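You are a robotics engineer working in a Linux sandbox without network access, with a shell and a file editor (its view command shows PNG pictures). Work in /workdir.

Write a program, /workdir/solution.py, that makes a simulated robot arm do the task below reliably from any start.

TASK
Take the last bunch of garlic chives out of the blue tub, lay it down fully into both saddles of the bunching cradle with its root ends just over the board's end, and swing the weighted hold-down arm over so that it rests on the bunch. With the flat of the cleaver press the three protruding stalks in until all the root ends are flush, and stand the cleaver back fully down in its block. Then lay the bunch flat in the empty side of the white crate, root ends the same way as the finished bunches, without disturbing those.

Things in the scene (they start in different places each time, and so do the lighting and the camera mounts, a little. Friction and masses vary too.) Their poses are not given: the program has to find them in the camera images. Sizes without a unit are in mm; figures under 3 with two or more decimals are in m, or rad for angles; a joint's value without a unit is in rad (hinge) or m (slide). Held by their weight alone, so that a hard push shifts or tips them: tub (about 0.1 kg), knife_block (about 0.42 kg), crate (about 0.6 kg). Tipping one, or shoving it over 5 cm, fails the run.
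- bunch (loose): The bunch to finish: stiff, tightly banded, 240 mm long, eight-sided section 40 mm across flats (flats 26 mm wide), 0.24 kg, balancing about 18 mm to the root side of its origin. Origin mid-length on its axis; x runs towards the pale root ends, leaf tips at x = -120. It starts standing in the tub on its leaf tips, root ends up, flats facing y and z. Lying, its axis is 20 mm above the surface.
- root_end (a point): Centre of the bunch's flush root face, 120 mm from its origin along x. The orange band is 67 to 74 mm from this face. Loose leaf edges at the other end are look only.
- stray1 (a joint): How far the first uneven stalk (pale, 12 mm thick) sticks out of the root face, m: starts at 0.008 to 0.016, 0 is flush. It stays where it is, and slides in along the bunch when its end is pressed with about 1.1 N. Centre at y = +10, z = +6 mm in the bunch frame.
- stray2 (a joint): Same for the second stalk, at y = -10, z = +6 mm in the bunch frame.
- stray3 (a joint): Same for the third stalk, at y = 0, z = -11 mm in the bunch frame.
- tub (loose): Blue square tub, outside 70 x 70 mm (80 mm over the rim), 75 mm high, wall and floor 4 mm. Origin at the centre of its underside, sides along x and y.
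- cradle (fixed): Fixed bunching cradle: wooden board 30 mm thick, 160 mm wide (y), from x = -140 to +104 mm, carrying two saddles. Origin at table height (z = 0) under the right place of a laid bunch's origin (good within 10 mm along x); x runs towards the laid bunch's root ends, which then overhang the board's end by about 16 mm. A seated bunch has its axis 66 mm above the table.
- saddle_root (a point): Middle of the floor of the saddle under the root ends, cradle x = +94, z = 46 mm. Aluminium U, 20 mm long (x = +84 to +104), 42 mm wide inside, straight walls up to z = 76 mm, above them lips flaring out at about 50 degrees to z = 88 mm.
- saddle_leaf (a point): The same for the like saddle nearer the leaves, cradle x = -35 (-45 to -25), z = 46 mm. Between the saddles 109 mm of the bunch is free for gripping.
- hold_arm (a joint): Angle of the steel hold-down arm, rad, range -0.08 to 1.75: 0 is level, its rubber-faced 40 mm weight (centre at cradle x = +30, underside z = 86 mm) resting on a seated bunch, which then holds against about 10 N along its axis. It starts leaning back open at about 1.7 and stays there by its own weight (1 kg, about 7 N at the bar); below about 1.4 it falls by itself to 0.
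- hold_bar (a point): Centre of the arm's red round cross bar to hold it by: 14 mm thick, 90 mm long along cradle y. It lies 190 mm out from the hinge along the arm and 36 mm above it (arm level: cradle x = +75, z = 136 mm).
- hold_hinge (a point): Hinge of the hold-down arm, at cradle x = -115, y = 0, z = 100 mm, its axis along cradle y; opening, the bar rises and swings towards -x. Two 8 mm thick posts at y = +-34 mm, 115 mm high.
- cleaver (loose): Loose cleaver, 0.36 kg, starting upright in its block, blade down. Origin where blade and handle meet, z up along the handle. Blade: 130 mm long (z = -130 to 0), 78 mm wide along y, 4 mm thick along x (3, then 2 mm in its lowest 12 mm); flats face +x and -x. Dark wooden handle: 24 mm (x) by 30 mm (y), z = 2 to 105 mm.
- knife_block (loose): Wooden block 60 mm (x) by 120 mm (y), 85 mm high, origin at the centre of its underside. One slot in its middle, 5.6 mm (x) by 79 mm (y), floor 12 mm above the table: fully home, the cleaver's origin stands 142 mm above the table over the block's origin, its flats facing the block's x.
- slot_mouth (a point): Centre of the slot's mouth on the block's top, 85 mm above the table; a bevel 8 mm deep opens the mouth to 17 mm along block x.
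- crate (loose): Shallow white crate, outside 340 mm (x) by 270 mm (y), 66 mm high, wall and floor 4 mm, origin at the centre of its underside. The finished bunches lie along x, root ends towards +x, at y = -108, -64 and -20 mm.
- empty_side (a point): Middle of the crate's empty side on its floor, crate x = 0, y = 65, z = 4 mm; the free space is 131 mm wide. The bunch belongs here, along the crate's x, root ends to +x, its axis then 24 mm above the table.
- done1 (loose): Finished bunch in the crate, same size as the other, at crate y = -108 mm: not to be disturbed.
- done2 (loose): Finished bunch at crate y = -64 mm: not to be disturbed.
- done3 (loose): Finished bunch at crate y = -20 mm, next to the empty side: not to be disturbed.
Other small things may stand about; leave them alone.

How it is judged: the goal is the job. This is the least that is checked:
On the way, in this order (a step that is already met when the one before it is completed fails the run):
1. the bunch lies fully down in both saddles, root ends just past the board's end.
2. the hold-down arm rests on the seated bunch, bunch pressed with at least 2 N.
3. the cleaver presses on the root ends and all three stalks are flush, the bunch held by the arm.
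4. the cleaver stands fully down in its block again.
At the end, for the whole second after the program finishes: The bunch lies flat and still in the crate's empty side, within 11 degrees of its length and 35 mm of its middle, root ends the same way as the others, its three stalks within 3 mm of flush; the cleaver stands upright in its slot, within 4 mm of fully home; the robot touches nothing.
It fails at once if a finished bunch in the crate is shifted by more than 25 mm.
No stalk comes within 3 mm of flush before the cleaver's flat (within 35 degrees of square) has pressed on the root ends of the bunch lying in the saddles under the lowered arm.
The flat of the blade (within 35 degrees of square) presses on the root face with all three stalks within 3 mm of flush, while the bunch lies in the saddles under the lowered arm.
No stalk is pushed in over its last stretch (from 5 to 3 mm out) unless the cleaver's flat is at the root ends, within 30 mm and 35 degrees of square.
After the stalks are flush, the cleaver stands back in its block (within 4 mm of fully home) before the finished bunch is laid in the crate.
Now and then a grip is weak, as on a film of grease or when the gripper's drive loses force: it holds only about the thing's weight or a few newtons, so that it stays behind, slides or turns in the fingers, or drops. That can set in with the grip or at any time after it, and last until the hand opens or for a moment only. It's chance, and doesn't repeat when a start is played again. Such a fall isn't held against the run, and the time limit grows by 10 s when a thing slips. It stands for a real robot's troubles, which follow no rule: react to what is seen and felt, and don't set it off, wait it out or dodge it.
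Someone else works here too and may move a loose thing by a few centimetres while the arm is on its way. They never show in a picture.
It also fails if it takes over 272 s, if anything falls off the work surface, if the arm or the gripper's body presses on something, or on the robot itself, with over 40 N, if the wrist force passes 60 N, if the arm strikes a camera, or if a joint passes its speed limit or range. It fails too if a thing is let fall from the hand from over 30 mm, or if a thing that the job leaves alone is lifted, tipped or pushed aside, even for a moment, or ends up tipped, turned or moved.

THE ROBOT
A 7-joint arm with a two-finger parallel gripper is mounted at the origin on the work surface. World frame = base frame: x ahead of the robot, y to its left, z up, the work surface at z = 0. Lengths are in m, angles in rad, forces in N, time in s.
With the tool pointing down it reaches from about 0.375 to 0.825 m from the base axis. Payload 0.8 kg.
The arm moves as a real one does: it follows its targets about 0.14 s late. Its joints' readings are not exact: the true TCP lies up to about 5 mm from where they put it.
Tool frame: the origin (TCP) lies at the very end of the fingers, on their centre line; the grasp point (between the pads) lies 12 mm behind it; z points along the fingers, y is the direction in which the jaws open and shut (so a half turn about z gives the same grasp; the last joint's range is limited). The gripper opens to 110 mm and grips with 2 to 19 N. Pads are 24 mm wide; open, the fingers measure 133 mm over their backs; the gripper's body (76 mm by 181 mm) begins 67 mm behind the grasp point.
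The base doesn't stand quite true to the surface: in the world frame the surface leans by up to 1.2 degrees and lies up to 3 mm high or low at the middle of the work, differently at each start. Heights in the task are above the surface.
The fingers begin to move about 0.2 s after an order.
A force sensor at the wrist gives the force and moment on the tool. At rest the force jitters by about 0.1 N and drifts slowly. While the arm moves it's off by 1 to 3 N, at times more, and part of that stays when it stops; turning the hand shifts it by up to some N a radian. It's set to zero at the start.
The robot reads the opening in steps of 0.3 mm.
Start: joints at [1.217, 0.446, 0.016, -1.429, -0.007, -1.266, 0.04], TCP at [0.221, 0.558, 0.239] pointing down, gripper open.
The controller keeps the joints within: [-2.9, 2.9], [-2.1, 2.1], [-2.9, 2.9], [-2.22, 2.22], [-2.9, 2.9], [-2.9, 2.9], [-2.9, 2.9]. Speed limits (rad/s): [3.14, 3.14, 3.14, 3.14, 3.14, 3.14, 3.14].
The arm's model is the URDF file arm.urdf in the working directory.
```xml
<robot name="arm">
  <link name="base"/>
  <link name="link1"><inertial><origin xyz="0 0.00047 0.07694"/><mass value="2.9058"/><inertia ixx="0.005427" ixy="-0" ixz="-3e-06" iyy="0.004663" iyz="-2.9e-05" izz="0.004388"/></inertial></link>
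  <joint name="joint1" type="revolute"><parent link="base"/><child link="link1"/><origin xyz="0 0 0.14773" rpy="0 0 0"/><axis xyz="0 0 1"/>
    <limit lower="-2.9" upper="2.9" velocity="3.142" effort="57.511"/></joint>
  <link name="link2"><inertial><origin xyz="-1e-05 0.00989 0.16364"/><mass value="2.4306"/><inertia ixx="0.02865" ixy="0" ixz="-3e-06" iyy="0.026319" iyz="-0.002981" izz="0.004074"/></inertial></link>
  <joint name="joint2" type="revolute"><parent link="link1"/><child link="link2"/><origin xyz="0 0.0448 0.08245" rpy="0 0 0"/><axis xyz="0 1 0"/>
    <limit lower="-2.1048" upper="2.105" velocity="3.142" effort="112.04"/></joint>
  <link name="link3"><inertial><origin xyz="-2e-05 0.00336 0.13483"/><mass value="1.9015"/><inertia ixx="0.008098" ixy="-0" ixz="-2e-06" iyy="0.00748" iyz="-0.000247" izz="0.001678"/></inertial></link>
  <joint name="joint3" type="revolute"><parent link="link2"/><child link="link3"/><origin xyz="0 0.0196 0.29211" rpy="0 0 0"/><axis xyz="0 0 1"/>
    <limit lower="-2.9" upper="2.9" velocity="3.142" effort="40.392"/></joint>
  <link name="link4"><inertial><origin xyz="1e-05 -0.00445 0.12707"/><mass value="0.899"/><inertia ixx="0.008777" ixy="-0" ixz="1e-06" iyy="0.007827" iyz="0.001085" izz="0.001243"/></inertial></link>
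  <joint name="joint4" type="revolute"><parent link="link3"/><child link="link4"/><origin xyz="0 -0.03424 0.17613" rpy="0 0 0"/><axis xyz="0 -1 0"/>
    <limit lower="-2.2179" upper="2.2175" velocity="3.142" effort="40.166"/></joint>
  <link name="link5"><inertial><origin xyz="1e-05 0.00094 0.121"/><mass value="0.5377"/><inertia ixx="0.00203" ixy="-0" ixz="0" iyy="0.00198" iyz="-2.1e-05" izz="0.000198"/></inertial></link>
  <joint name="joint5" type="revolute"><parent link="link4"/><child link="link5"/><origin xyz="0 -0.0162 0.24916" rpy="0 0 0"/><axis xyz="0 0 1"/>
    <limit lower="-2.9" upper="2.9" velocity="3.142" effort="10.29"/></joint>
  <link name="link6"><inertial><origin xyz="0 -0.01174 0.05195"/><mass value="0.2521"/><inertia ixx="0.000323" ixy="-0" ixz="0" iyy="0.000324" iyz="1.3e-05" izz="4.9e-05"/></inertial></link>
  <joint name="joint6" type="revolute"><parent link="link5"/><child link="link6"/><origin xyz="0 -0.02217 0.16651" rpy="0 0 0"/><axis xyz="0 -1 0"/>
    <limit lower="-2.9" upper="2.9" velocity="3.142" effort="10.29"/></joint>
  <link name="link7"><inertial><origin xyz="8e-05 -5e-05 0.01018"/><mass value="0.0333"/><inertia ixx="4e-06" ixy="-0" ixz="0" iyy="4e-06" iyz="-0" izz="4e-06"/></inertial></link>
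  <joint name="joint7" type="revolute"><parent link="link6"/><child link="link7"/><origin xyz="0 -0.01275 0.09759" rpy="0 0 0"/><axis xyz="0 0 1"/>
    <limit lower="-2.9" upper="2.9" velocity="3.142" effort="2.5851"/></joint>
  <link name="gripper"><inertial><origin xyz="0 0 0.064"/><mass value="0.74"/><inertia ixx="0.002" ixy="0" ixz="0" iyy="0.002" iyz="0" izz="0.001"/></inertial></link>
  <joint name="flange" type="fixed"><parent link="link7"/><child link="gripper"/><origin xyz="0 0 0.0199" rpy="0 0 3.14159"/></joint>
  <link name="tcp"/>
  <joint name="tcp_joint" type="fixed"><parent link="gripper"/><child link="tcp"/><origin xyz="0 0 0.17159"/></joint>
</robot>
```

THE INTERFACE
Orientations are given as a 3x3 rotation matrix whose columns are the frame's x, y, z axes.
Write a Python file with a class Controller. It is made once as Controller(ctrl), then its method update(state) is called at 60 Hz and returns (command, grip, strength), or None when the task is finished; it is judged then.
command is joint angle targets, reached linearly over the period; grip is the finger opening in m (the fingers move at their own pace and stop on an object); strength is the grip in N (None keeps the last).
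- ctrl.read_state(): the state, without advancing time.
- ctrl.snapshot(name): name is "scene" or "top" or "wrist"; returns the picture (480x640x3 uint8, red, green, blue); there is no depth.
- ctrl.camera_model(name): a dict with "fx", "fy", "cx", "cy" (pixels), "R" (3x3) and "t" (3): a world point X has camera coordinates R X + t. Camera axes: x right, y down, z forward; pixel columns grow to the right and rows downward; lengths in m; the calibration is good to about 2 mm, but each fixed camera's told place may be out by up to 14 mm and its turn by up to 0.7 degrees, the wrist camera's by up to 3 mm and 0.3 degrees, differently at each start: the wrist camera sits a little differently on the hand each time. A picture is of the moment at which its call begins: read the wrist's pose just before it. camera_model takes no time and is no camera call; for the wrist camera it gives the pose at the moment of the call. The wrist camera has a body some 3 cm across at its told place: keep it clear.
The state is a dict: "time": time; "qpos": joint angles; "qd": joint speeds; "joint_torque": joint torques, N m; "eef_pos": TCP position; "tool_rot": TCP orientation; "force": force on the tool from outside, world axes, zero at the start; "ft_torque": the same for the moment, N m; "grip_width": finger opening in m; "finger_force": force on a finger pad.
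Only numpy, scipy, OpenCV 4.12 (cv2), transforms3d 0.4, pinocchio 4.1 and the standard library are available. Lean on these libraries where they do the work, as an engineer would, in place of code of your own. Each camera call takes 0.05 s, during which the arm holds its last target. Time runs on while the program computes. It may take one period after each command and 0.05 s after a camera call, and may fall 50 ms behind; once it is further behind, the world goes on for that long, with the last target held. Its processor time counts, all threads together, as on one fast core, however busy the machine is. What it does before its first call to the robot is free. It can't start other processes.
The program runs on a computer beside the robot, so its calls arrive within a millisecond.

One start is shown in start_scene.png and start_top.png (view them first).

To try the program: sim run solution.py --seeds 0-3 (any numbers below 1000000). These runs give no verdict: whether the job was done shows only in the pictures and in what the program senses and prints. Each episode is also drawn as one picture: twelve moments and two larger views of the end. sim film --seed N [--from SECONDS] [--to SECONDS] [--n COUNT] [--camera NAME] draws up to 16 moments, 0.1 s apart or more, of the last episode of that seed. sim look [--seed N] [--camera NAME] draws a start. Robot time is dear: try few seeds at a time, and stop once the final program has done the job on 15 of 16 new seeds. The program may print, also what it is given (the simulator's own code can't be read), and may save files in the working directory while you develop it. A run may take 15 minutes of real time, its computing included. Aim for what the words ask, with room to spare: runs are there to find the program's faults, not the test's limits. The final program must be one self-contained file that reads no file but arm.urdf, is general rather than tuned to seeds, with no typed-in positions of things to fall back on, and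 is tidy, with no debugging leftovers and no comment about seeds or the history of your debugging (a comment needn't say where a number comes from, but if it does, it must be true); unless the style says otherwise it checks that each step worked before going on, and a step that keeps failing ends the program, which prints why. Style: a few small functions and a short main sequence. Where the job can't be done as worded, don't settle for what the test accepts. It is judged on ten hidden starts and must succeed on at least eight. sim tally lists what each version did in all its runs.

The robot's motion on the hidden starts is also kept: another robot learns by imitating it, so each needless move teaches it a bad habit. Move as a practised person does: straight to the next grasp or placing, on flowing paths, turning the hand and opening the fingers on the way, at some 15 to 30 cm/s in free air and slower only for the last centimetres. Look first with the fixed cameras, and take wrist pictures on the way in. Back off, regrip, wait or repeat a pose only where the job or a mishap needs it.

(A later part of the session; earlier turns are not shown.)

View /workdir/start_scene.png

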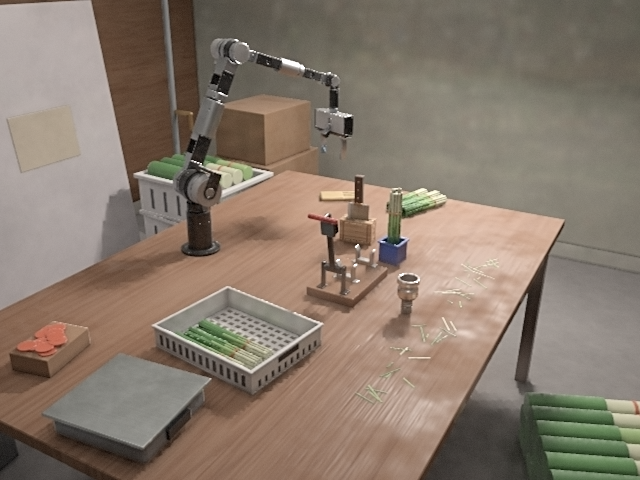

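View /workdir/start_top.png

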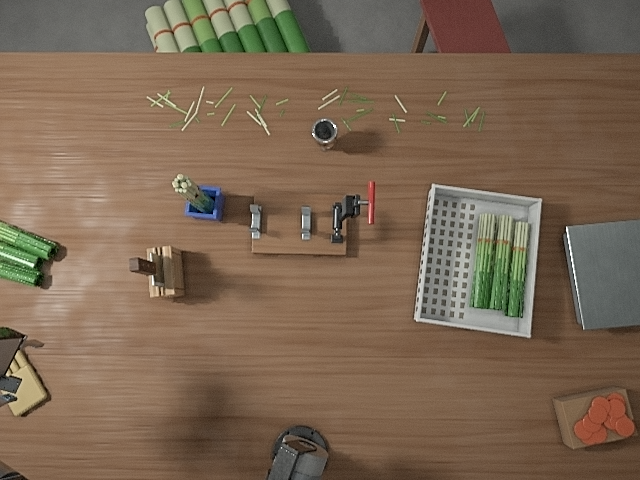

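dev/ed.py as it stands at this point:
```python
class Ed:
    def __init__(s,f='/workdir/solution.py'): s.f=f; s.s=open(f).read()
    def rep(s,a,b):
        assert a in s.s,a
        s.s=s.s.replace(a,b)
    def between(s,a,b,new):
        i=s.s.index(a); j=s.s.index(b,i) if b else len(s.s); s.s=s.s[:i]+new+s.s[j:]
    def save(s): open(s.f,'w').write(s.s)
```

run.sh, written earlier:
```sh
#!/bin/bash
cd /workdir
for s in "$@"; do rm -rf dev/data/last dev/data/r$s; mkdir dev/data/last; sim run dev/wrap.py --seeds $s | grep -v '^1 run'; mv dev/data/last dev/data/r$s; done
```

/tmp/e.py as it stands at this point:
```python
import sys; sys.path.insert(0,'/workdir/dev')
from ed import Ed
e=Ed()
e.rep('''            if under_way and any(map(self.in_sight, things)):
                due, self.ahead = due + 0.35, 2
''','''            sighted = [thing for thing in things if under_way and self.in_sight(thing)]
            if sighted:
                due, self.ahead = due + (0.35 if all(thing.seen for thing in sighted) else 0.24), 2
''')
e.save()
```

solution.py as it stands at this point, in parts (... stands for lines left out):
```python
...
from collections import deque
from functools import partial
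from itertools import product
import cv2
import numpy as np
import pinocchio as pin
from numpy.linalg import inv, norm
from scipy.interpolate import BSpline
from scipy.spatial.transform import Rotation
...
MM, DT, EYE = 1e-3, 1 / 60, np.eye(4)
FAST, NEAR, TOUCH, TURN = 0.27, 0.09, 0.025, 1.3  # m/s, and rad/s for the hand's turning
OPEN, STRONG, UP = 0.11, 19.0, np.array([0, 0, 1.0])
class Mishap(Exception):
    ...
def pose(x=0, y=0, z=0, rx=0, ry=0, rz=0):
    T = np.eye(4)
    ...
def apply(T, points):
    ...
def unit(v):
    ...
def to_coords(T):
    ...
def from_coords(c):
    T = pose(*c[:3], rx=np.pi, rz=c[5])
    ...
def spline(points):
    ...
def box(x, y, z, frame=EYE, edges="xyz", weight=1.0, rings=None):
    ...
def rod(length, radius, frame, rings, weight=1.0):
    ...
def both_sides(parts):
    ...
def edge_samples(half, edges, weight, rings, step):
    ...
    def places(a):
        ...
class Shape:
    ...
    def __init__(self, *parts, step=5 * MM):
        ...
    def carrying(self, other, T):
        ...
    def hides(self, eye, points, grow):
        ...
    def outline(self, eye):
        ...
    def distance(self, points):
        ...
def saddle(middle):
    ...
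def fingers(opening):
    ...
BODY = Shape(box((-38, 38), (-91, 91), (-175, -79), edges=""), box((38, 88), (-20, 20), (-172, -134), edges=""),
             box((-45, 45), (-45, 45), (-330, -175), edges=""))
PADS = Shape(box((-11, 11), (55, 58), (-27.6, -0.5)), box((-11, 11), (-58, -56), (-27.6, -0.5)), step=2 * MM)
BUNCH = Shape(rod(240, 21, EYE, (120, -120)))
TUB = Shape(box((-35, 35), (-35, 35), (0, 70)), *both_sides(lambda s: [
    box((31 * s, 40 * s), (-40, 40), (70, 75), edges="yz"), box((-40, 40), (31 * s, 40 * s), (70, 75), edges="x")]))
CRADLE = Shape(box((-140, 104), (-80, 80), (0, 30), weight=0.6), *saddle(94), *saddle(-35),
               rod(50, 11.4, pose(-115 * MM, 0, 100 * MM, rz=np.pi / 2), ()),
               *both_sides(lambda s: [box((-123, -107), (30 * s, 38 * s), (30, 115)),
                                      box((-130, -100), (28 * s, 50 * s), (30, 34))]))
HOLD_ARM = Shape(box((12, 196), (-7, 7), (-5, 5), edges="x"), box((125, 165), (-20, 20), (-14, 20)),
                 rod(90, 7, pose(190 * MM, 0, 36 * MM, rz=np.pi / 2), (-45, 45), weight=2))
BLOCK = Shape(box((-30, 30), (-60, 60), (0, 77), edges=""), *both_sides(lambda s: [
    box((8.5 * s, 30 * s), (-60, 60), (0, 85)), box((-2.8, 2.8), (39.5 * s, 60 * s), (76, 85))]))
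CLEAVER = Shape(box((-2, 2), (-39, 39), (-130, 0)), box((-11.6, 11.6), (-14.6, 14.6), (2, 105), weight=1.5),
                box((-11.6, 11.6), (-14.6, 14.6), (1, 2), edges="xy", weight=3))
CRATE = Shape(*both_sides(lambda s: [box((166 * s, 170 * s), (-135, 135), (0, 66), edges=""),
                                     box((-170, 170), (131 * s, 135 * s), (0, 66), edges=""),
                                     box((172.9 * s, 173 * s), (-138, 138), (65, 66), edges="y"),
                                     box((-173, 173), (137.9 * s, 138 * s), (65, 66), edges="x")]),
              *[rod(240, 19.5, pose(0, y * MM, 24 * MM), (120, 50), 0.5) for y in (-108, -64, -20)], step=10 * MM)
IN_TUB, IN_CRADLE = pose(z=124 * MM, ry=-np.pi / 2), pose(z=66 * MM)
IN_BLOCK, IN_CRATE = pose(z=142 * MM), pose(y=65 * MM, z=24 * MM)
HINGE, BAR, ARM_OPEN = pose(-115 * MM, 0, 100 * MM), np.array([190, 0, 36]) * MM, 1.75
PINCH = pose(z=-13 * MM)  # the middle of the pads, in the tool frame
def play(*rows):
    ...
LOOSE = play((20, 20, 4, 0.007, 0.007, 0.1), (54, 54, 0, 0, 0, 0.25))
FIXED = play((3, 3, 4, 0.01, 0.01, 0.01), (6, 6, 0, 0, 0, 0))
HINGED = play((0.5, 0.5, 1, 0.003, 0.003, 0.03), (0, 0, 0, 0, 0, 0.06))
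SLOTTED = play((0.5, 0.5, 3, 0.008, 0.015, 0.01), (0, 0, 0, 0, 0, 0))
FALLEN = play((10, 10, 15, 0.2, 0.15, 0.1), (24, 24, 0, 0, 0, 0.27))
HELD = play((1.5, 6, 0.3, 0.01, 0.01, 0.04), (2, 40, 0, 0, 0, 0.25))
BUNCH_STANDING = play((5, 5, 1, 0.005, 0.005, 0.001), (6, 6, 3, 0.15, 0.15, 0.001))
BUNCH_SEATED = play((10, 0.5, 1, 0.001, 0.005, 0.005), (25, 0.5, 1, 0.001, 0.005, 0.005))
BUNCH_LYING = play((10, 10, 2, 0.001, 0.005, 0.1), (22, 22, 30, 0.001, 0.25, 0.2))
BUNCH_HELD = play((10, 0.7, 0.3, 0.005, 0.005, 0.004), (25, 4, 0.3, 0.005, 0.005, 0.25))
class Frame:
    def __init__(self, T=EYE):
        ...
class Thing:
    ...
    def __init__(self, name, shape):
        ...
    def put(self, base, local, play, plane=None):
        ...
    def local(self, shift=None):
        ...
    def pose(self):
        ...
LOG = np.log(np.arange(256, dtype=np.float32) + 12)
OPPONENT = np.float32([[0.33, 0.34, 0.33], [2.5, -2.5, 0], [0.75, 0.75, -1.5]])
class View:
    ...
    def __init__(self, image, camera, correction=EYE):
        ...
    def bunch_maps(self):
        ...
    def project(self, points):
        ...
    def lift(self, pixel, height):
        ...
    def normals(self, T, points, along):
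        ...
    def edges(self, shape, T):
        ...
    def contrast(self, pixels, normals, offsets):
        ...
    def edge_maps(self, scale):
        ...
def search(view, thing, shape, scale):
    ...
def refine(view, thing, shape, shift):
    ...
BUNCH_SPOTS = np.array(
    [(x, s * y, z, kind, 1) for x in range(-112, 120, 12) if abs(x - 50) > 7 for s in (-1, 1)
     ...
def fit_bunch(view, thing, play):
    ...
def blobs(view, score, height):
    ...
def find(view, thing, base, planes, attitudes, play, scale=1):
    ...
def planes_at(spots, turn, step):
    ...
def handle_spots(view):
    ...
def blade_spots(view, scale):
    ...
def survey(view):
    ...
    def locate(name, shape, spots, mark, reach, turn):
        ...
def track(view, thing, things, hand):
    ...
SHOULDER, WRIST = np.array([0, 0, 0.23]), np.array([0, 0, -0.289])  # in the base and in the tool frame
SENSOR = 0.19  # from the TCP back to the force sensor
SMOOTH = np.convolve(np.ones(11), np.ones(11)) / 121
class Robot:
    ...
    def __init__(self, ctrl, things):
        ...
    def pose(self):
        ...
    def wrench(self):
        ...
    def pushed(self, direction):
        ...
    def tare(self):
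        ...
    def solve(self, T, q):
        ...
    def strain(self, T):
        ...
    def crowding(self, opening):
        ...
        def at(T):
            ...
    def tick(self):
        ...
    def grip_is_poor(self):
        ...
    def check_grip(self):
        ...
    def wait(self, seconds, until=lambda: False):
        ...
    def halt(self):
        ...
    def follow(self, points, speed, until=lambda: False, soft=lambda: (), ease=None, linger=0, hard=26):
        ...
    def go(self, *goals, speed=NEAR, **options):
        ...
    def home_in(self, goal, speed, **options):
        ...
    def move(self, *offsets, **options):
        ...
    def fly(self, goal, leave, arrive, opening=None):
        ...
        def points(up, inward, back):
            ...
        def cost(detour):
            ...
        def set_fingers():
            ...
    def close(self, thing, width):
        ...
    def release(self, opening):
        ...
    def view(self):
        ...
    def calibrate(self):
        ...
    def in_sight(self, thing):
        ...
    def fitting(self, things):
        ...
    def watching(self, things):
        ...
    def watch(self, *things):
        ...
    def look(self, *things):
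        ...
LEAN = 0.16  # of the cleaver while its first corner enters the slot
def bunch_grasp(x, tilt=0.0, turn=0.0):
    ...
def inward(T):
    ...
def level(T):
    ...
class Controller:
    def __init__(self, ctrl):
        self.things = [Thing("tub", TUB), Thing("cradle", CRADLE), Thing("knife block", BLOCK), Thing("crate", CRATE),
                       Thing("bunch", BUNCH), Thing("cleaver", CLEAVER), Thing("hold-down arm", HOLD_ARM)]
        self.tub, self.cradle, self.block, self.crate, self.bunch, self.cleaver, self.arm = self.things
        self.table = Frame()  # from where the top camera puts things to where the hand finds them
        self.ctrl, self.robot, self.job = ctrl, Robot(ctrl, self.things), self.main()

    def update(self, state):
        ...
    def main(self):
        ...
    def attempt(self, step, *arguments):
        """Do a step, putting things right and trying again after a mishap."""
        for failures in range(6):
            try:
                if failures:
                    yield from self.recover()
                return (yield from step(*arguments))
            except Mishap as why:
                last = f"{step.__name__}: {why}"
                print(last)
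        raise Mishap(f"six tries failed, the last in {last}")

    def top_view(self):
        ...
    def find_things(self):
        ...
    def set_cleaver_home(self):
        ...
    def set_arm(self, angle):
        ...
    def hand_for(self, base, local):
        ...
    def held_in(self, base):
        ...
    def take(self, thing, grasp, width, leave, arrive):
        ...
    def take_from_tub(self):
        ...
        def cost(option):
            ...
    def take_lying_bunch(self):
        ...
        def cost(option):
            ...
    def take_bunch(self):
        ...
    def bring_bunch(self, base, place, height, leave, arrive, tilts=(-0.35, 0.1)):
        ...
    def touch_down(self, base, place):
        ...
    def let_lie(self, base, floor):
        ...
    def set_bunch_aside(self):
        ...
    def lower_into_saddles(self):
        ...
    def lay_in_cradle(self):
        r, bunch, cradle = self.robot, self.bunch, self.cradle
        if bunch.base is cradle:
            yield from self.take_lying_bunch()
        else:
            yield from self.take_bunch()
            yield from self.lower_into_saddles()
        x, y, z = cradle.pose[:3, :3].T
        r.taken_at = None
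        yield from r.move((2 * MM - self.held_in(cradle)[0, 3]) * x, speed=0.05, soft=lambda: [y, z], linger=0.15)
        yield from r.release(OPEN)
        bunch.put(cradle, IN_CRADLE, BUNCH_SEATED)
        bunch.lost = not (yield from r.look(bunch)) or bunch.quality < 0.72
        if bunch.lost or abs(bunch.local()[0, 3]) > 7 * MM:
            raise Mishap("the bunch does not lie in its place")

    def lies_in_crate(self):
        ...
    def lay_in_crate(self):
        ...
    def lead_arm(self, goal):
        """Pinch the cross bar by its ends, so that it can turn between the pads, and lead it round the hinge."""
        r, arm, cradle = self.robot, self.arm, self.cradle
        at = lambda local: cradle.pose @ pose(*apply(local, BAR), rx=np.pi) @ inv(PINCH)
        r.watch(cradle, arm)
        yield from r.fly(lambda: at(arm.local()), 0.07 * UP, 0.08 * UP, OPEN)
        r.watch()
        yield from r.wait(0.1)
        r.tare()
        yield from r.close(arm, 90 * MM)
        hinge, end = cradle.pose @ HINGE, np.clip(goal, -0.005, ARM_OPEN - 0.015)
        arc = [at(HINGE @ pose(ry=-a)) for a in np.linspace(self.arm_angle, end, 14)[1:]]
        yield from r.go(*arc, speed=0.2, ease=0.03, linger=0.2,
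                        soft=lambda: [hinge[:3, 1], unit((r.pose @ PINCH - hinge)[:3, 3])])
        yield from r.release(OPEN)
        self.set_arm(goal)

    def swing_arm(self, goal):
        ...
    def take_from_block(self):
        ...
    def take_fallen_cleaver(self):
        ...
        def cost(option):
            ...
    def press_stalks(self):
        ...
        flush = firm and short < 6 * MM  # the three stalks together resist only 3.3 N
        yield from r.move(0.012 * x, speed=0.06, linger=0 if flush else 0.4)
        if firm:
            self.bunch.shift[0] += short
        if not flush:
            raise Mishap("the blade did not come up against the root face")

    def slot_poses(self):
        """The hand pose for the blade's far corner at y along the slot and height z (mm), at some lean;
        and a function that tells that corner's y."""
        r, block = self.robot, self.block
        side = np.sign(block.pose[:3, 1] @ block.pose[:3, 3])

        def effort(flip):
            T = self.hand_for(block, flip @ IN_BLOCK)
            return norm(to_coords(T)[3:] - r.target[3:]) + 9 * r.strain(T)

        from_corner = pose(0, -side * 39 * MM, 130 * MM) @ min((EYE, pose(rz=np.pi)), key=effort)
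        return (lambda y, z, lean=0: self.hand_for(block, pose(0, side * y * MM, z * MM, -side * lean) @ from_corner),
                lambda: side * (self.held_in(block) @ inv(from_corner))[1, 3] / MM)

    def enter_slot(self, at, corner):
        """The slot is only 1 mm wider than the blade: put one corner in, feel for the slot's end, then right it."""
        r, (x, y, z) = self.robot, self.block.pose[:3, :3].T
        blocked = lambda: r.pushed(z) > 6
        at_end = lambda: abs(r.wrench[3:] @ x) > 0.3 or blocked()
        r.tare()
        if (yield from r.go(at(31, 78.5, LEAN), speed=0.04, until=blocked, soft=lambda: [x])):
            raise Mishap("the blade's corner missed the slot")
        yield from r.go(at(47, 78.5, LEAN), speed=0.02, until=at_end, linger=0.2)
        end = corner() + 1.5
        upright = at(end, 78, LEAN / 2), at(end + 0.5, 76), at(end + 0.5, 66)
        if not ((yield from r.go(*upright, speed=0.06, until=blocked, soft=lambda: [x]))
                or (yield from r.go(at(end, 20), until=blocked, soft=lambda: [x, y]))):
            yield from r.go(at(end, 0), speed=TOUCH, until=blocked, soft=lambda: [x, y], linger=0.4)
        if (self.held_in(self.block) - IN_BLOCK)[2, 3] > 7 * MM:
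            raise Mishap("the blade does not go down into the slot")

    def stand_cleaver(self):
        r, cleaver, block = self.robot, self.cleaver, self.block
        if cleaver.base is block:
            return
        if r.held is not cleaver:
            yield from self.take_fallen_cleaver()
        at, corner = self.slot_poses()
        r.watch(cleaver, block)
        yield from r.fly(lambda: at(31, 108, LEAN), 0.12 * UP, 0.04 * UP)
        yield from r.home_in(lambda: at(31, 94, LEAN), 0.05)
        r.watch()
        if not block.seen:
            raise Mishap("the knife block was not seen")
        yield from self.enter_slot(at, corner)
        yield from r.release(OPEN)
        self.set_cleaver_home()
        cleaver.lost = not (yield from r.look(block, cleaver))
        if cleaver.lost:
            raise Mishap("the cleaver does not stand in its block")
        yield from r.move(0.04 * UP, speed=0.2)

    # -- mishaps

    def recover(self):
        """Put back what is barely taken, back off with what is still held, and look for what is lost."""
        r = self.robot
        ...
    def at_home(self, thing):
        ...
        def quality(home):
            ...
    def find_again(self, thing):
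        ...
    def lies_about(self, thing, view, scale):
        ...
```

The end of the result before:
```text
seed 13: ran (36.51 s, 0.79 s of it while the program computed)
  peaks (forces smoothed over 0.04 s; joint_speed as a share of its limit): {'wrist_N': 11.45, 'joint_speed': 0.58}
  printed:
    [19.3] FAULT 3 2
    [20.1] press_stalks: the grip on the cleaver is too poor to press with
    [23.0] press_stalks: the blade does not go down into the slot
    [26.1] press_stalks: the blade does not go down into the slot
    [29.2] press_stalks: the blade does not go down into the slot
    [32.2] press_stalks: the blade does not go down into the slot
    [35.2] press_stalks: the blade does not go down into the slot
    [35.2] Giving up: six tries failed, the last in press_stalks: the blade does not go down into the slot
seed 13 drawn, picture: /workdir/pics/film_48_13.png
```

```bash
cd /workdir && python3 dev/an.py 13 fits 18.5 27 | grep -v cradle; python3 dev/an.py 13 plot 18 28; python3 dev/an.py 13 pics 19 26
```

View /workdir/m.png

View /workdir/m2.png

```text
18.6 p32 cleaver  q=0.51 [632.3 263.3 155.5   1.3  -0.2  76.2] [-0.6  0.1  0.  -0.  -0.   0.4]
18.8 p33 cleaver  q=0.51 [635.7 264.3 188.8   0.5  -0.4  76.2] [-0.5 -1.   0.  -0.  -0.   0. ]
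19.1 p34 cleaver  q=0.50 [636.7 262.  226.5   0.2  -0.6  76.6] [-0.5 -1.4  0.   0.  -0.  -0.1]
19.5 p35 cleaver  q=0.49 [631.5 197.2 251.1  -0.3  -0.5  83.7] [-0.4 -2.  -0.  -0.2  0.1 -0.2]
19.9 p36 cleaver  q=0.47 [626.6 174.8 174.4  -0.2  -0.4  86.7] [-0.4 -1.6  0.  -0.1  0.  -0.2]
21.1 p37 cleaver  q=0.45 [625.2 173.8 217.1   0.1  -0.3  86.8] [-0.3 -2.3  0.  -0.1 -0.  -0.2]
21.2 p37 knife bl q=0.44 [632.5 265.4  -4.2   0.2   0.2  76.2] [-7.2 -3.2  0.7 -0.1  0.1  0.4]
21.4 p38 cleaver  q=0.45 [624.9 173.9 240.6   0.2  -0.3  86.8] [-0.3 -2.4  0.  -0.1 -0.  -0.1]
21.4 p38 knife bl q=0.44 [632.3 265.5  -4.6   0.2   0.2  76.1] [-7.4 -3.2  0.3 -0.1  0.1  0.4]
21.8 p39 cleaver  q=0.47 [629.  183.3 301.6   1.   -0.3  84.8] [-0.2 -2.5  0.  -0.1 -0.  -0.2]
21.8 p39 knife bl q=0.45 [632.5 265.1  -5.    0.2   0.1  76.1] [-7.2 -3.5 -0.  -0.   0.1  0.4]
22.1 p40 cleaver  q=0.44 [646.2 247.3 271.    6.8  -0.2  77.3] [-0.3 -1.  -0.  -0.2  0.  -1.1]
22.2 p40 knife bl q=0.51 [633.1 264.6  -4.2   0.2   0.1  76.2] [-6.6 -4.   0.8  0.   0.   0.5]
24.0 p41 cleaver  q=0.44 [648.6 262.  276.8   6.8  -0.2  76.2] [-0.   1.5 -0.  -0.   0.  -3.5]
24.1 p41 knife bl q=0.46 [632.9 264.7  -3.3   0.2   0.1  76.2] [-6.8 -4.   1.7  0.   0.1  0.5]
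24.3 p42 cleaver  q=0.47 [647.7 262.4 302.4   6.5  -0.2  76.3] [-0.3  2.4 -0.  -0.2  0.  -3.6]
24.4 p42 knife bl q=0.45 [633.5 264.5  -3.8   0.1   0.1  76.2] [-6.3 -4.1  1.2  0.   0.   0.4]
24.7 p43 cleaver  q=0.46 [649.1 263.9 309.9   7.3  -0.3  76.2] [-0.4  2.3 -0.  -0.2  0.1 -3.8]
24.8 p43 knife bl q=0.44 [633.5 264.5  -4.1   0.1   0.1  76.2] [-6.2 -4.2  0.9  0.   0.   0.4]
25.1 p44 cleaver  q=0.45 [647.5 261.9 271.8   8.4   0.2  76.3] [-0.7  2.5  0.  -0.4 -0.  -4.1]
25.2 p44 knife bl q=0.45 [633.4 264.7  -3.5   0.2   0.1  76.2] [-6.3 -4.   1.5  0.   0.   0.5]
```

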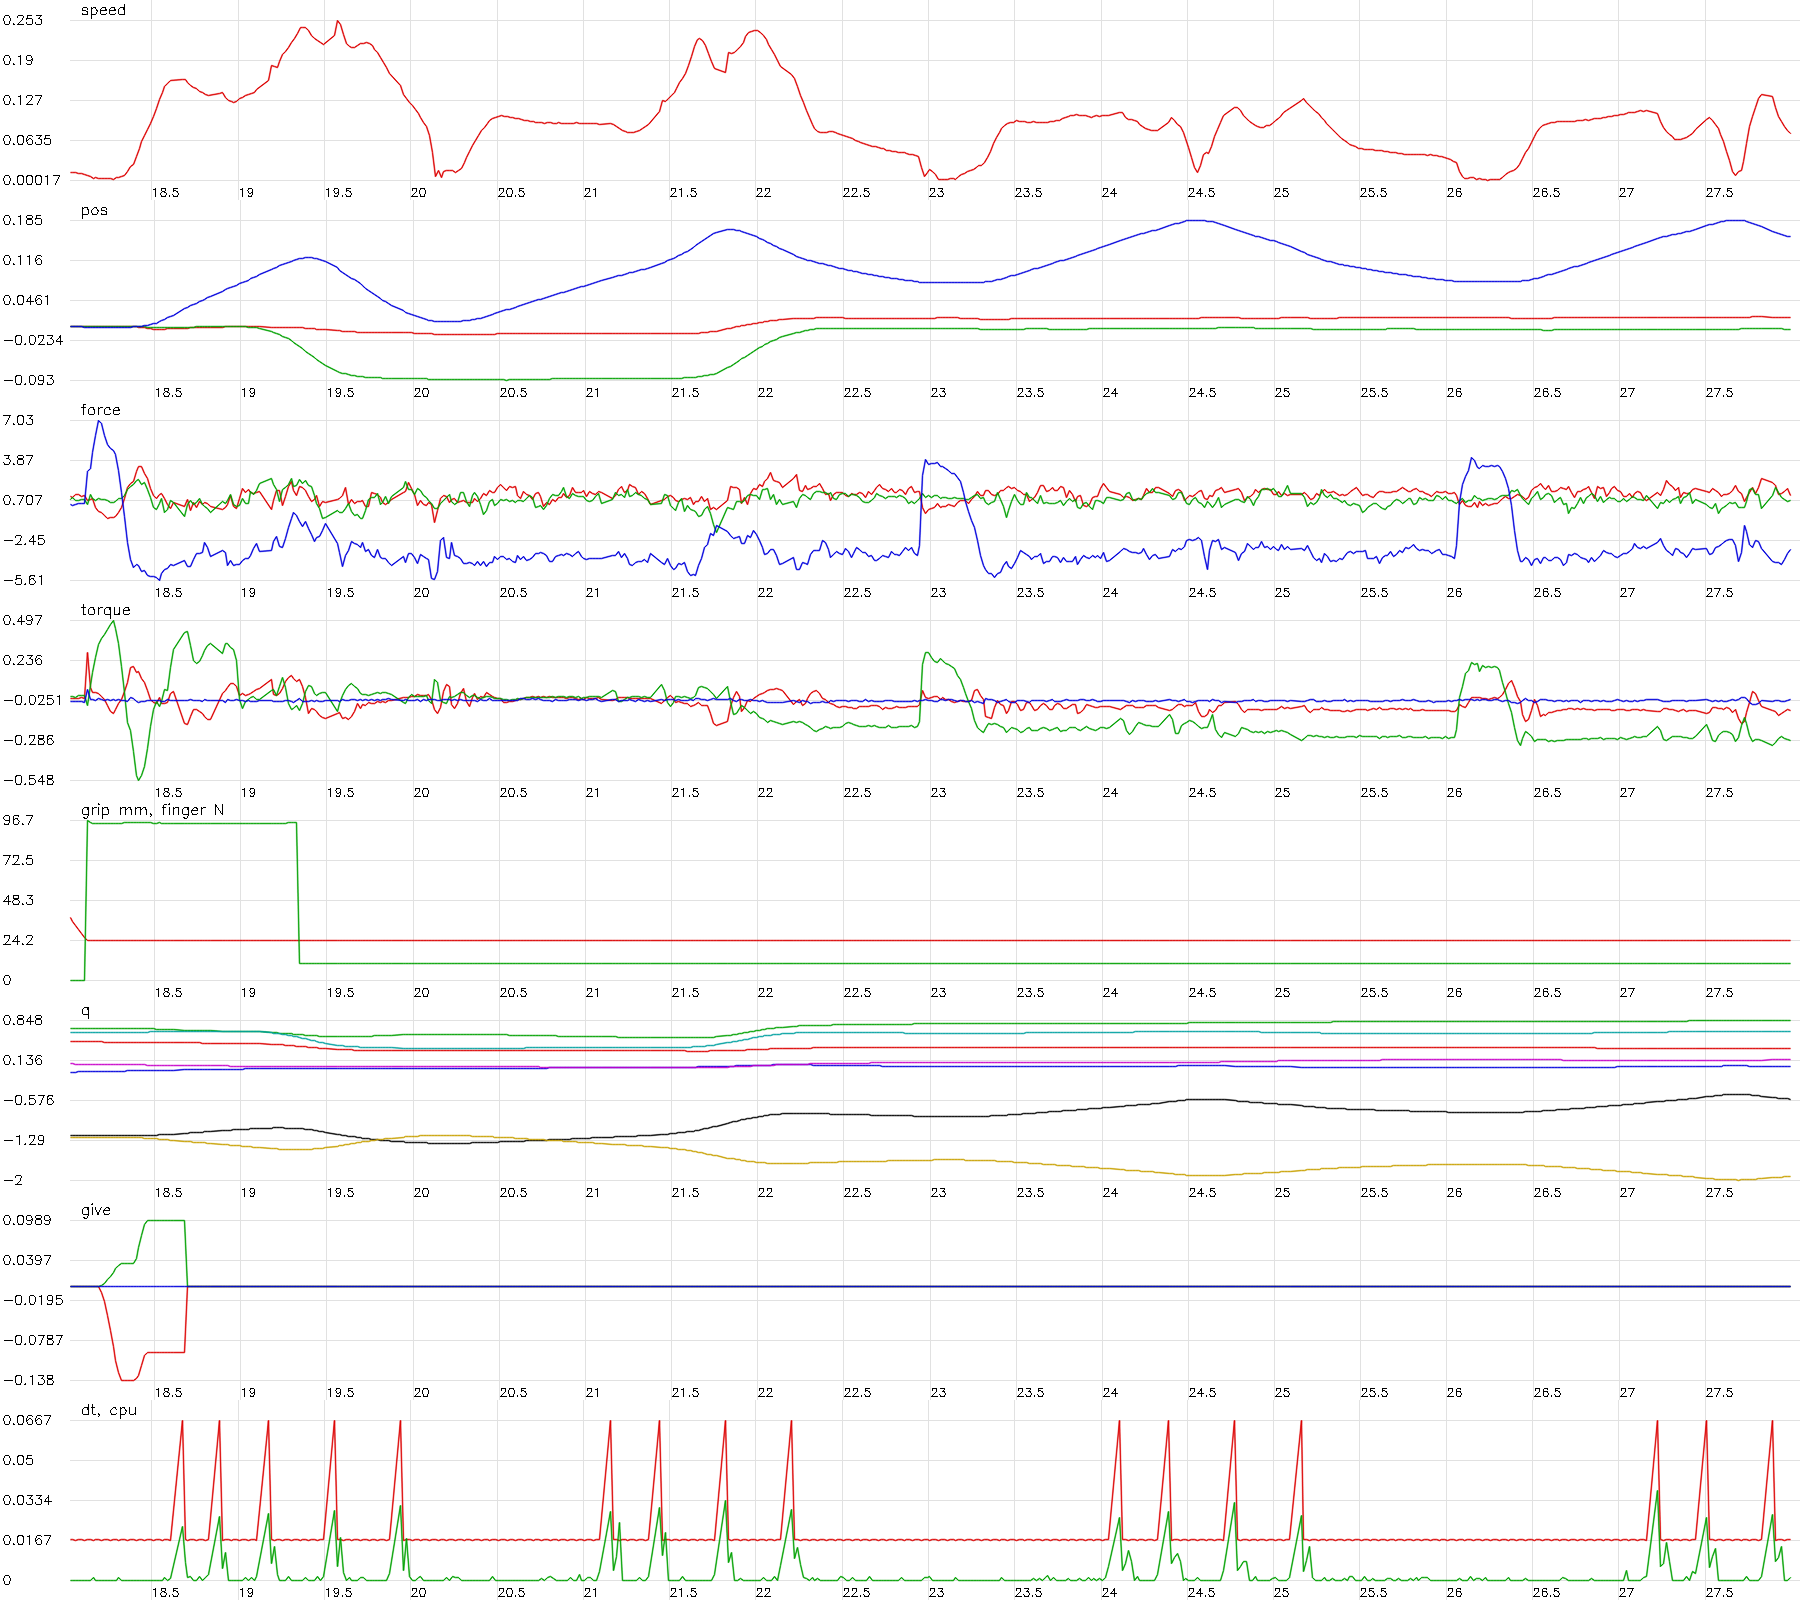

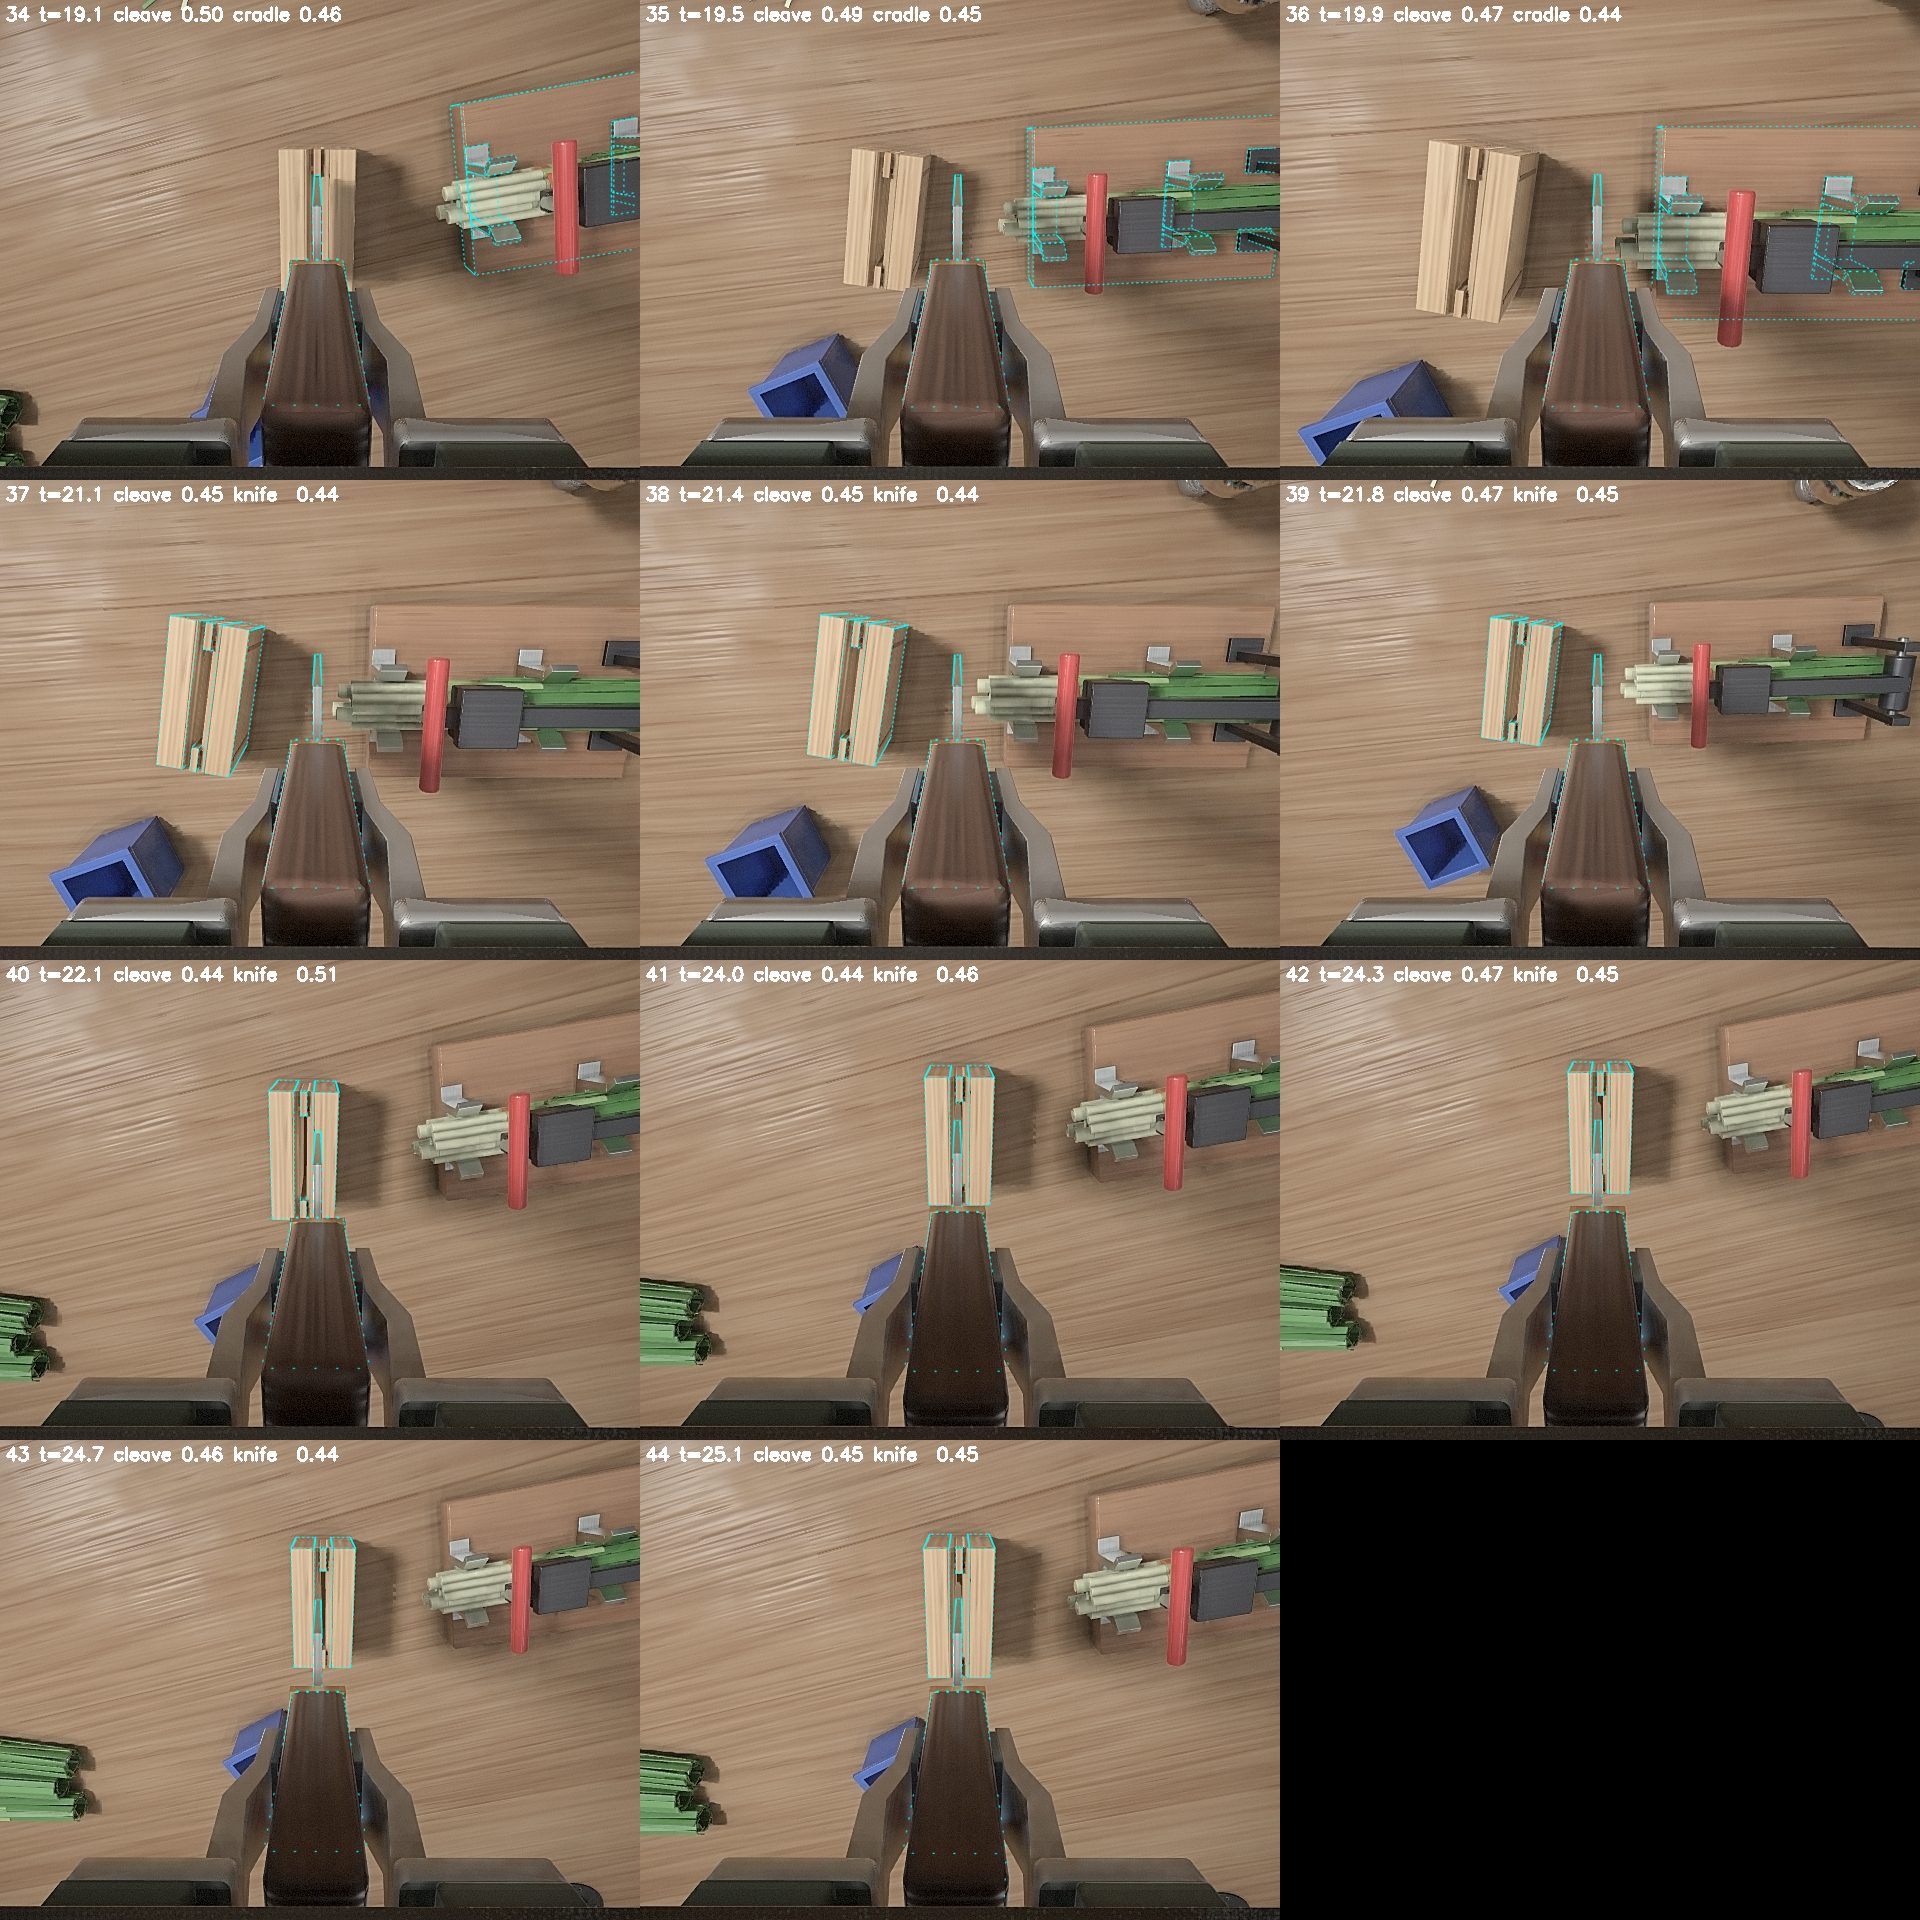

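```bash
cd /workdir && cat > /tmp/e.py <<'EOF'
import sys; sys.path.insert(0,'/workdir/dev')
from ed import Ed
e=Ed()
e.between('''    def slot_poses(self):''','''        yield from r.release(OPEN)
        self.set_cleaver_home()''','''    def slot_poses(self):
        """Two functions: the hand pose that puts the blade's far corner at y along the slot and height z (mm),
        at some lean; and where that corner is now."""
        r, block = self.robot, self.block
        side = np.sign(block.pose[:3, 1] @ block.pose[:3, 3])

        def effort(flip):
            T = self.hand_for(block, flip @ IN_BLOCK)
            return norm(to_coords(T)[3:] - r.target[3:]) + 9 * r.strain(T)

        from_corner = pose(0, -side * 39 * MM, 130 * MM) @ min((EYE, pose(rz=np.pi)), key=effort)
        return (lambda y, z, lean=0: self.hand_for(block, pose(0, side * y * MM, z * MM, -side * lean) @ from_corner),
                lambda: (self.held_in(block) @ inv(from_corner))[1:3, 3] * (side, 1) / MM)

    def enter_slot(self, at, corner, plumb):
        """The slot is only 1 mm wider than the blade: put one corner in, feel for the slot's end, then right it.

        A blade that hangs plumb is first set down across the slot's near end, to be rocked over that.
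        """
        r, (x, y, z) = self.robot, self.block.pose[:3, :3].T
        blocked = lambda: r.pushed(z) > 4.5
        at_end = lambda: abs(r.wrench[3:] @ x) > 0.3 + 0.2 * plumb or blocked()
        r.tare()
        if plumb and (yield from r.go(at(26, 72), speed=0.015, until=lambda: r.pushed(z) > 3, linger=0.3)):
            self.block.shift[2] += (corner()[1] - 85) * MM
        if (yield from r.go(at(31, 78.5, LEAN), speed=0.04, until=lambda: blocked() and not plumb, soft=lambda: [x])):
            raise Mishap("the blade's corner missed the slot")
        felt = yield from r.go(at(48, 78.5, LEAN), speed=0.02, until=at_end, linger=0.2)
        end = corner()[0] + 1.5 if felt else 42
        upright = at(end, 78, LEAN / 2), at(end + 0.5, 76), at(end + 0.5, 66)
        if not ((yield from r.go(*upright, speed=0.06, until=blocked, soft=lambda: [x]))
                or (yield from r.go(at(end, 20), until=blocked, soft=lambda: [x, y]))):
            yield from r.go(at(end, 0), speed=TOUCH, until=blocked, soft=lambda: [x, y], linger=0.4)
        if (self.held_in(self.block) - IN_BLOCK)[2, 3] > 7 * MM:
            raise Mishap("the blade does not go down into the slot")

    def stand_cleaver(self):
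        r, cleaver, block = self.robot, self.cleaver, self.block
        if cleaver.base is block:
            return
        if r.held is not cleaver:
            yield from self.take_fallen_cleaver()
        plumb = self.retrying or r.grip_is_poor()  # a weak grip cannot hold the cleaver at a lean
        (at, corner), (y, lean) = self.slot_poses(), (26, 0) if plumb else (31, LEAN)
        r.watch(cleaver, block)
        yield from r.fly(lambda: at(y, 108, lean), 0.12 * UP, 0.04 * UP)
        yield from r.home_in(lambda: at(y, 94, lean), 0.05)
        r.watch()
        if not block.seen:
            raise Mishap("the knife block was not seen")
        yield from self.enter_slot(at, corner, plumb)
''')
e.rep('''            try:
                if failures:
''','''            self.retrying = failures > 0
            try:
                if self.retrying:
''')
e.rep("        self.ctrl, self.robot, self.job","        self.retrying = False\n        self.ctrl, self.robot, self.job")
e.save()
EOF
python3 /tmp/e.py; awk 'length>120{print FILENAME": "FNR": "length}' solution.py; python3 dev/dry.py 0 && echo '{"faults":[[3,1.2,99,2,0],[6,1.6,99,2,1]]}' > dev/cfg.json && dev/run.sh 13; python3 dev/an.py 13 plot 20 34
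```

View /workdir/m.png

```text
0 zmax=0.39 T=39.3 qd=1.77 lim=0.32 min|q6|=0.82  | tub8 cra14 hol20 | cra19 hol10 | cle23 hol10 | kni0 bun26 | cra20 bun5 | cle20 hol10 | hol10 | cra0 hol16
seed 13: ran (53.11 s, 0.78 s of it while the program computed)
  peaks (forces smoothed over 0.04 s; joint_speed as a share of its limit): {'wrist_N': 11.64, 'joint_speed': 0.58}
  printed:
    [19.4] FAULT 3 2
    [20.1] press_stalks: the grip on the cleaver is too poor to press with
    [46.9] FAULT 6 2
    [51.8] Done.
seed 13 drawn, picture: /workdir/pics/film_49_13.png
```

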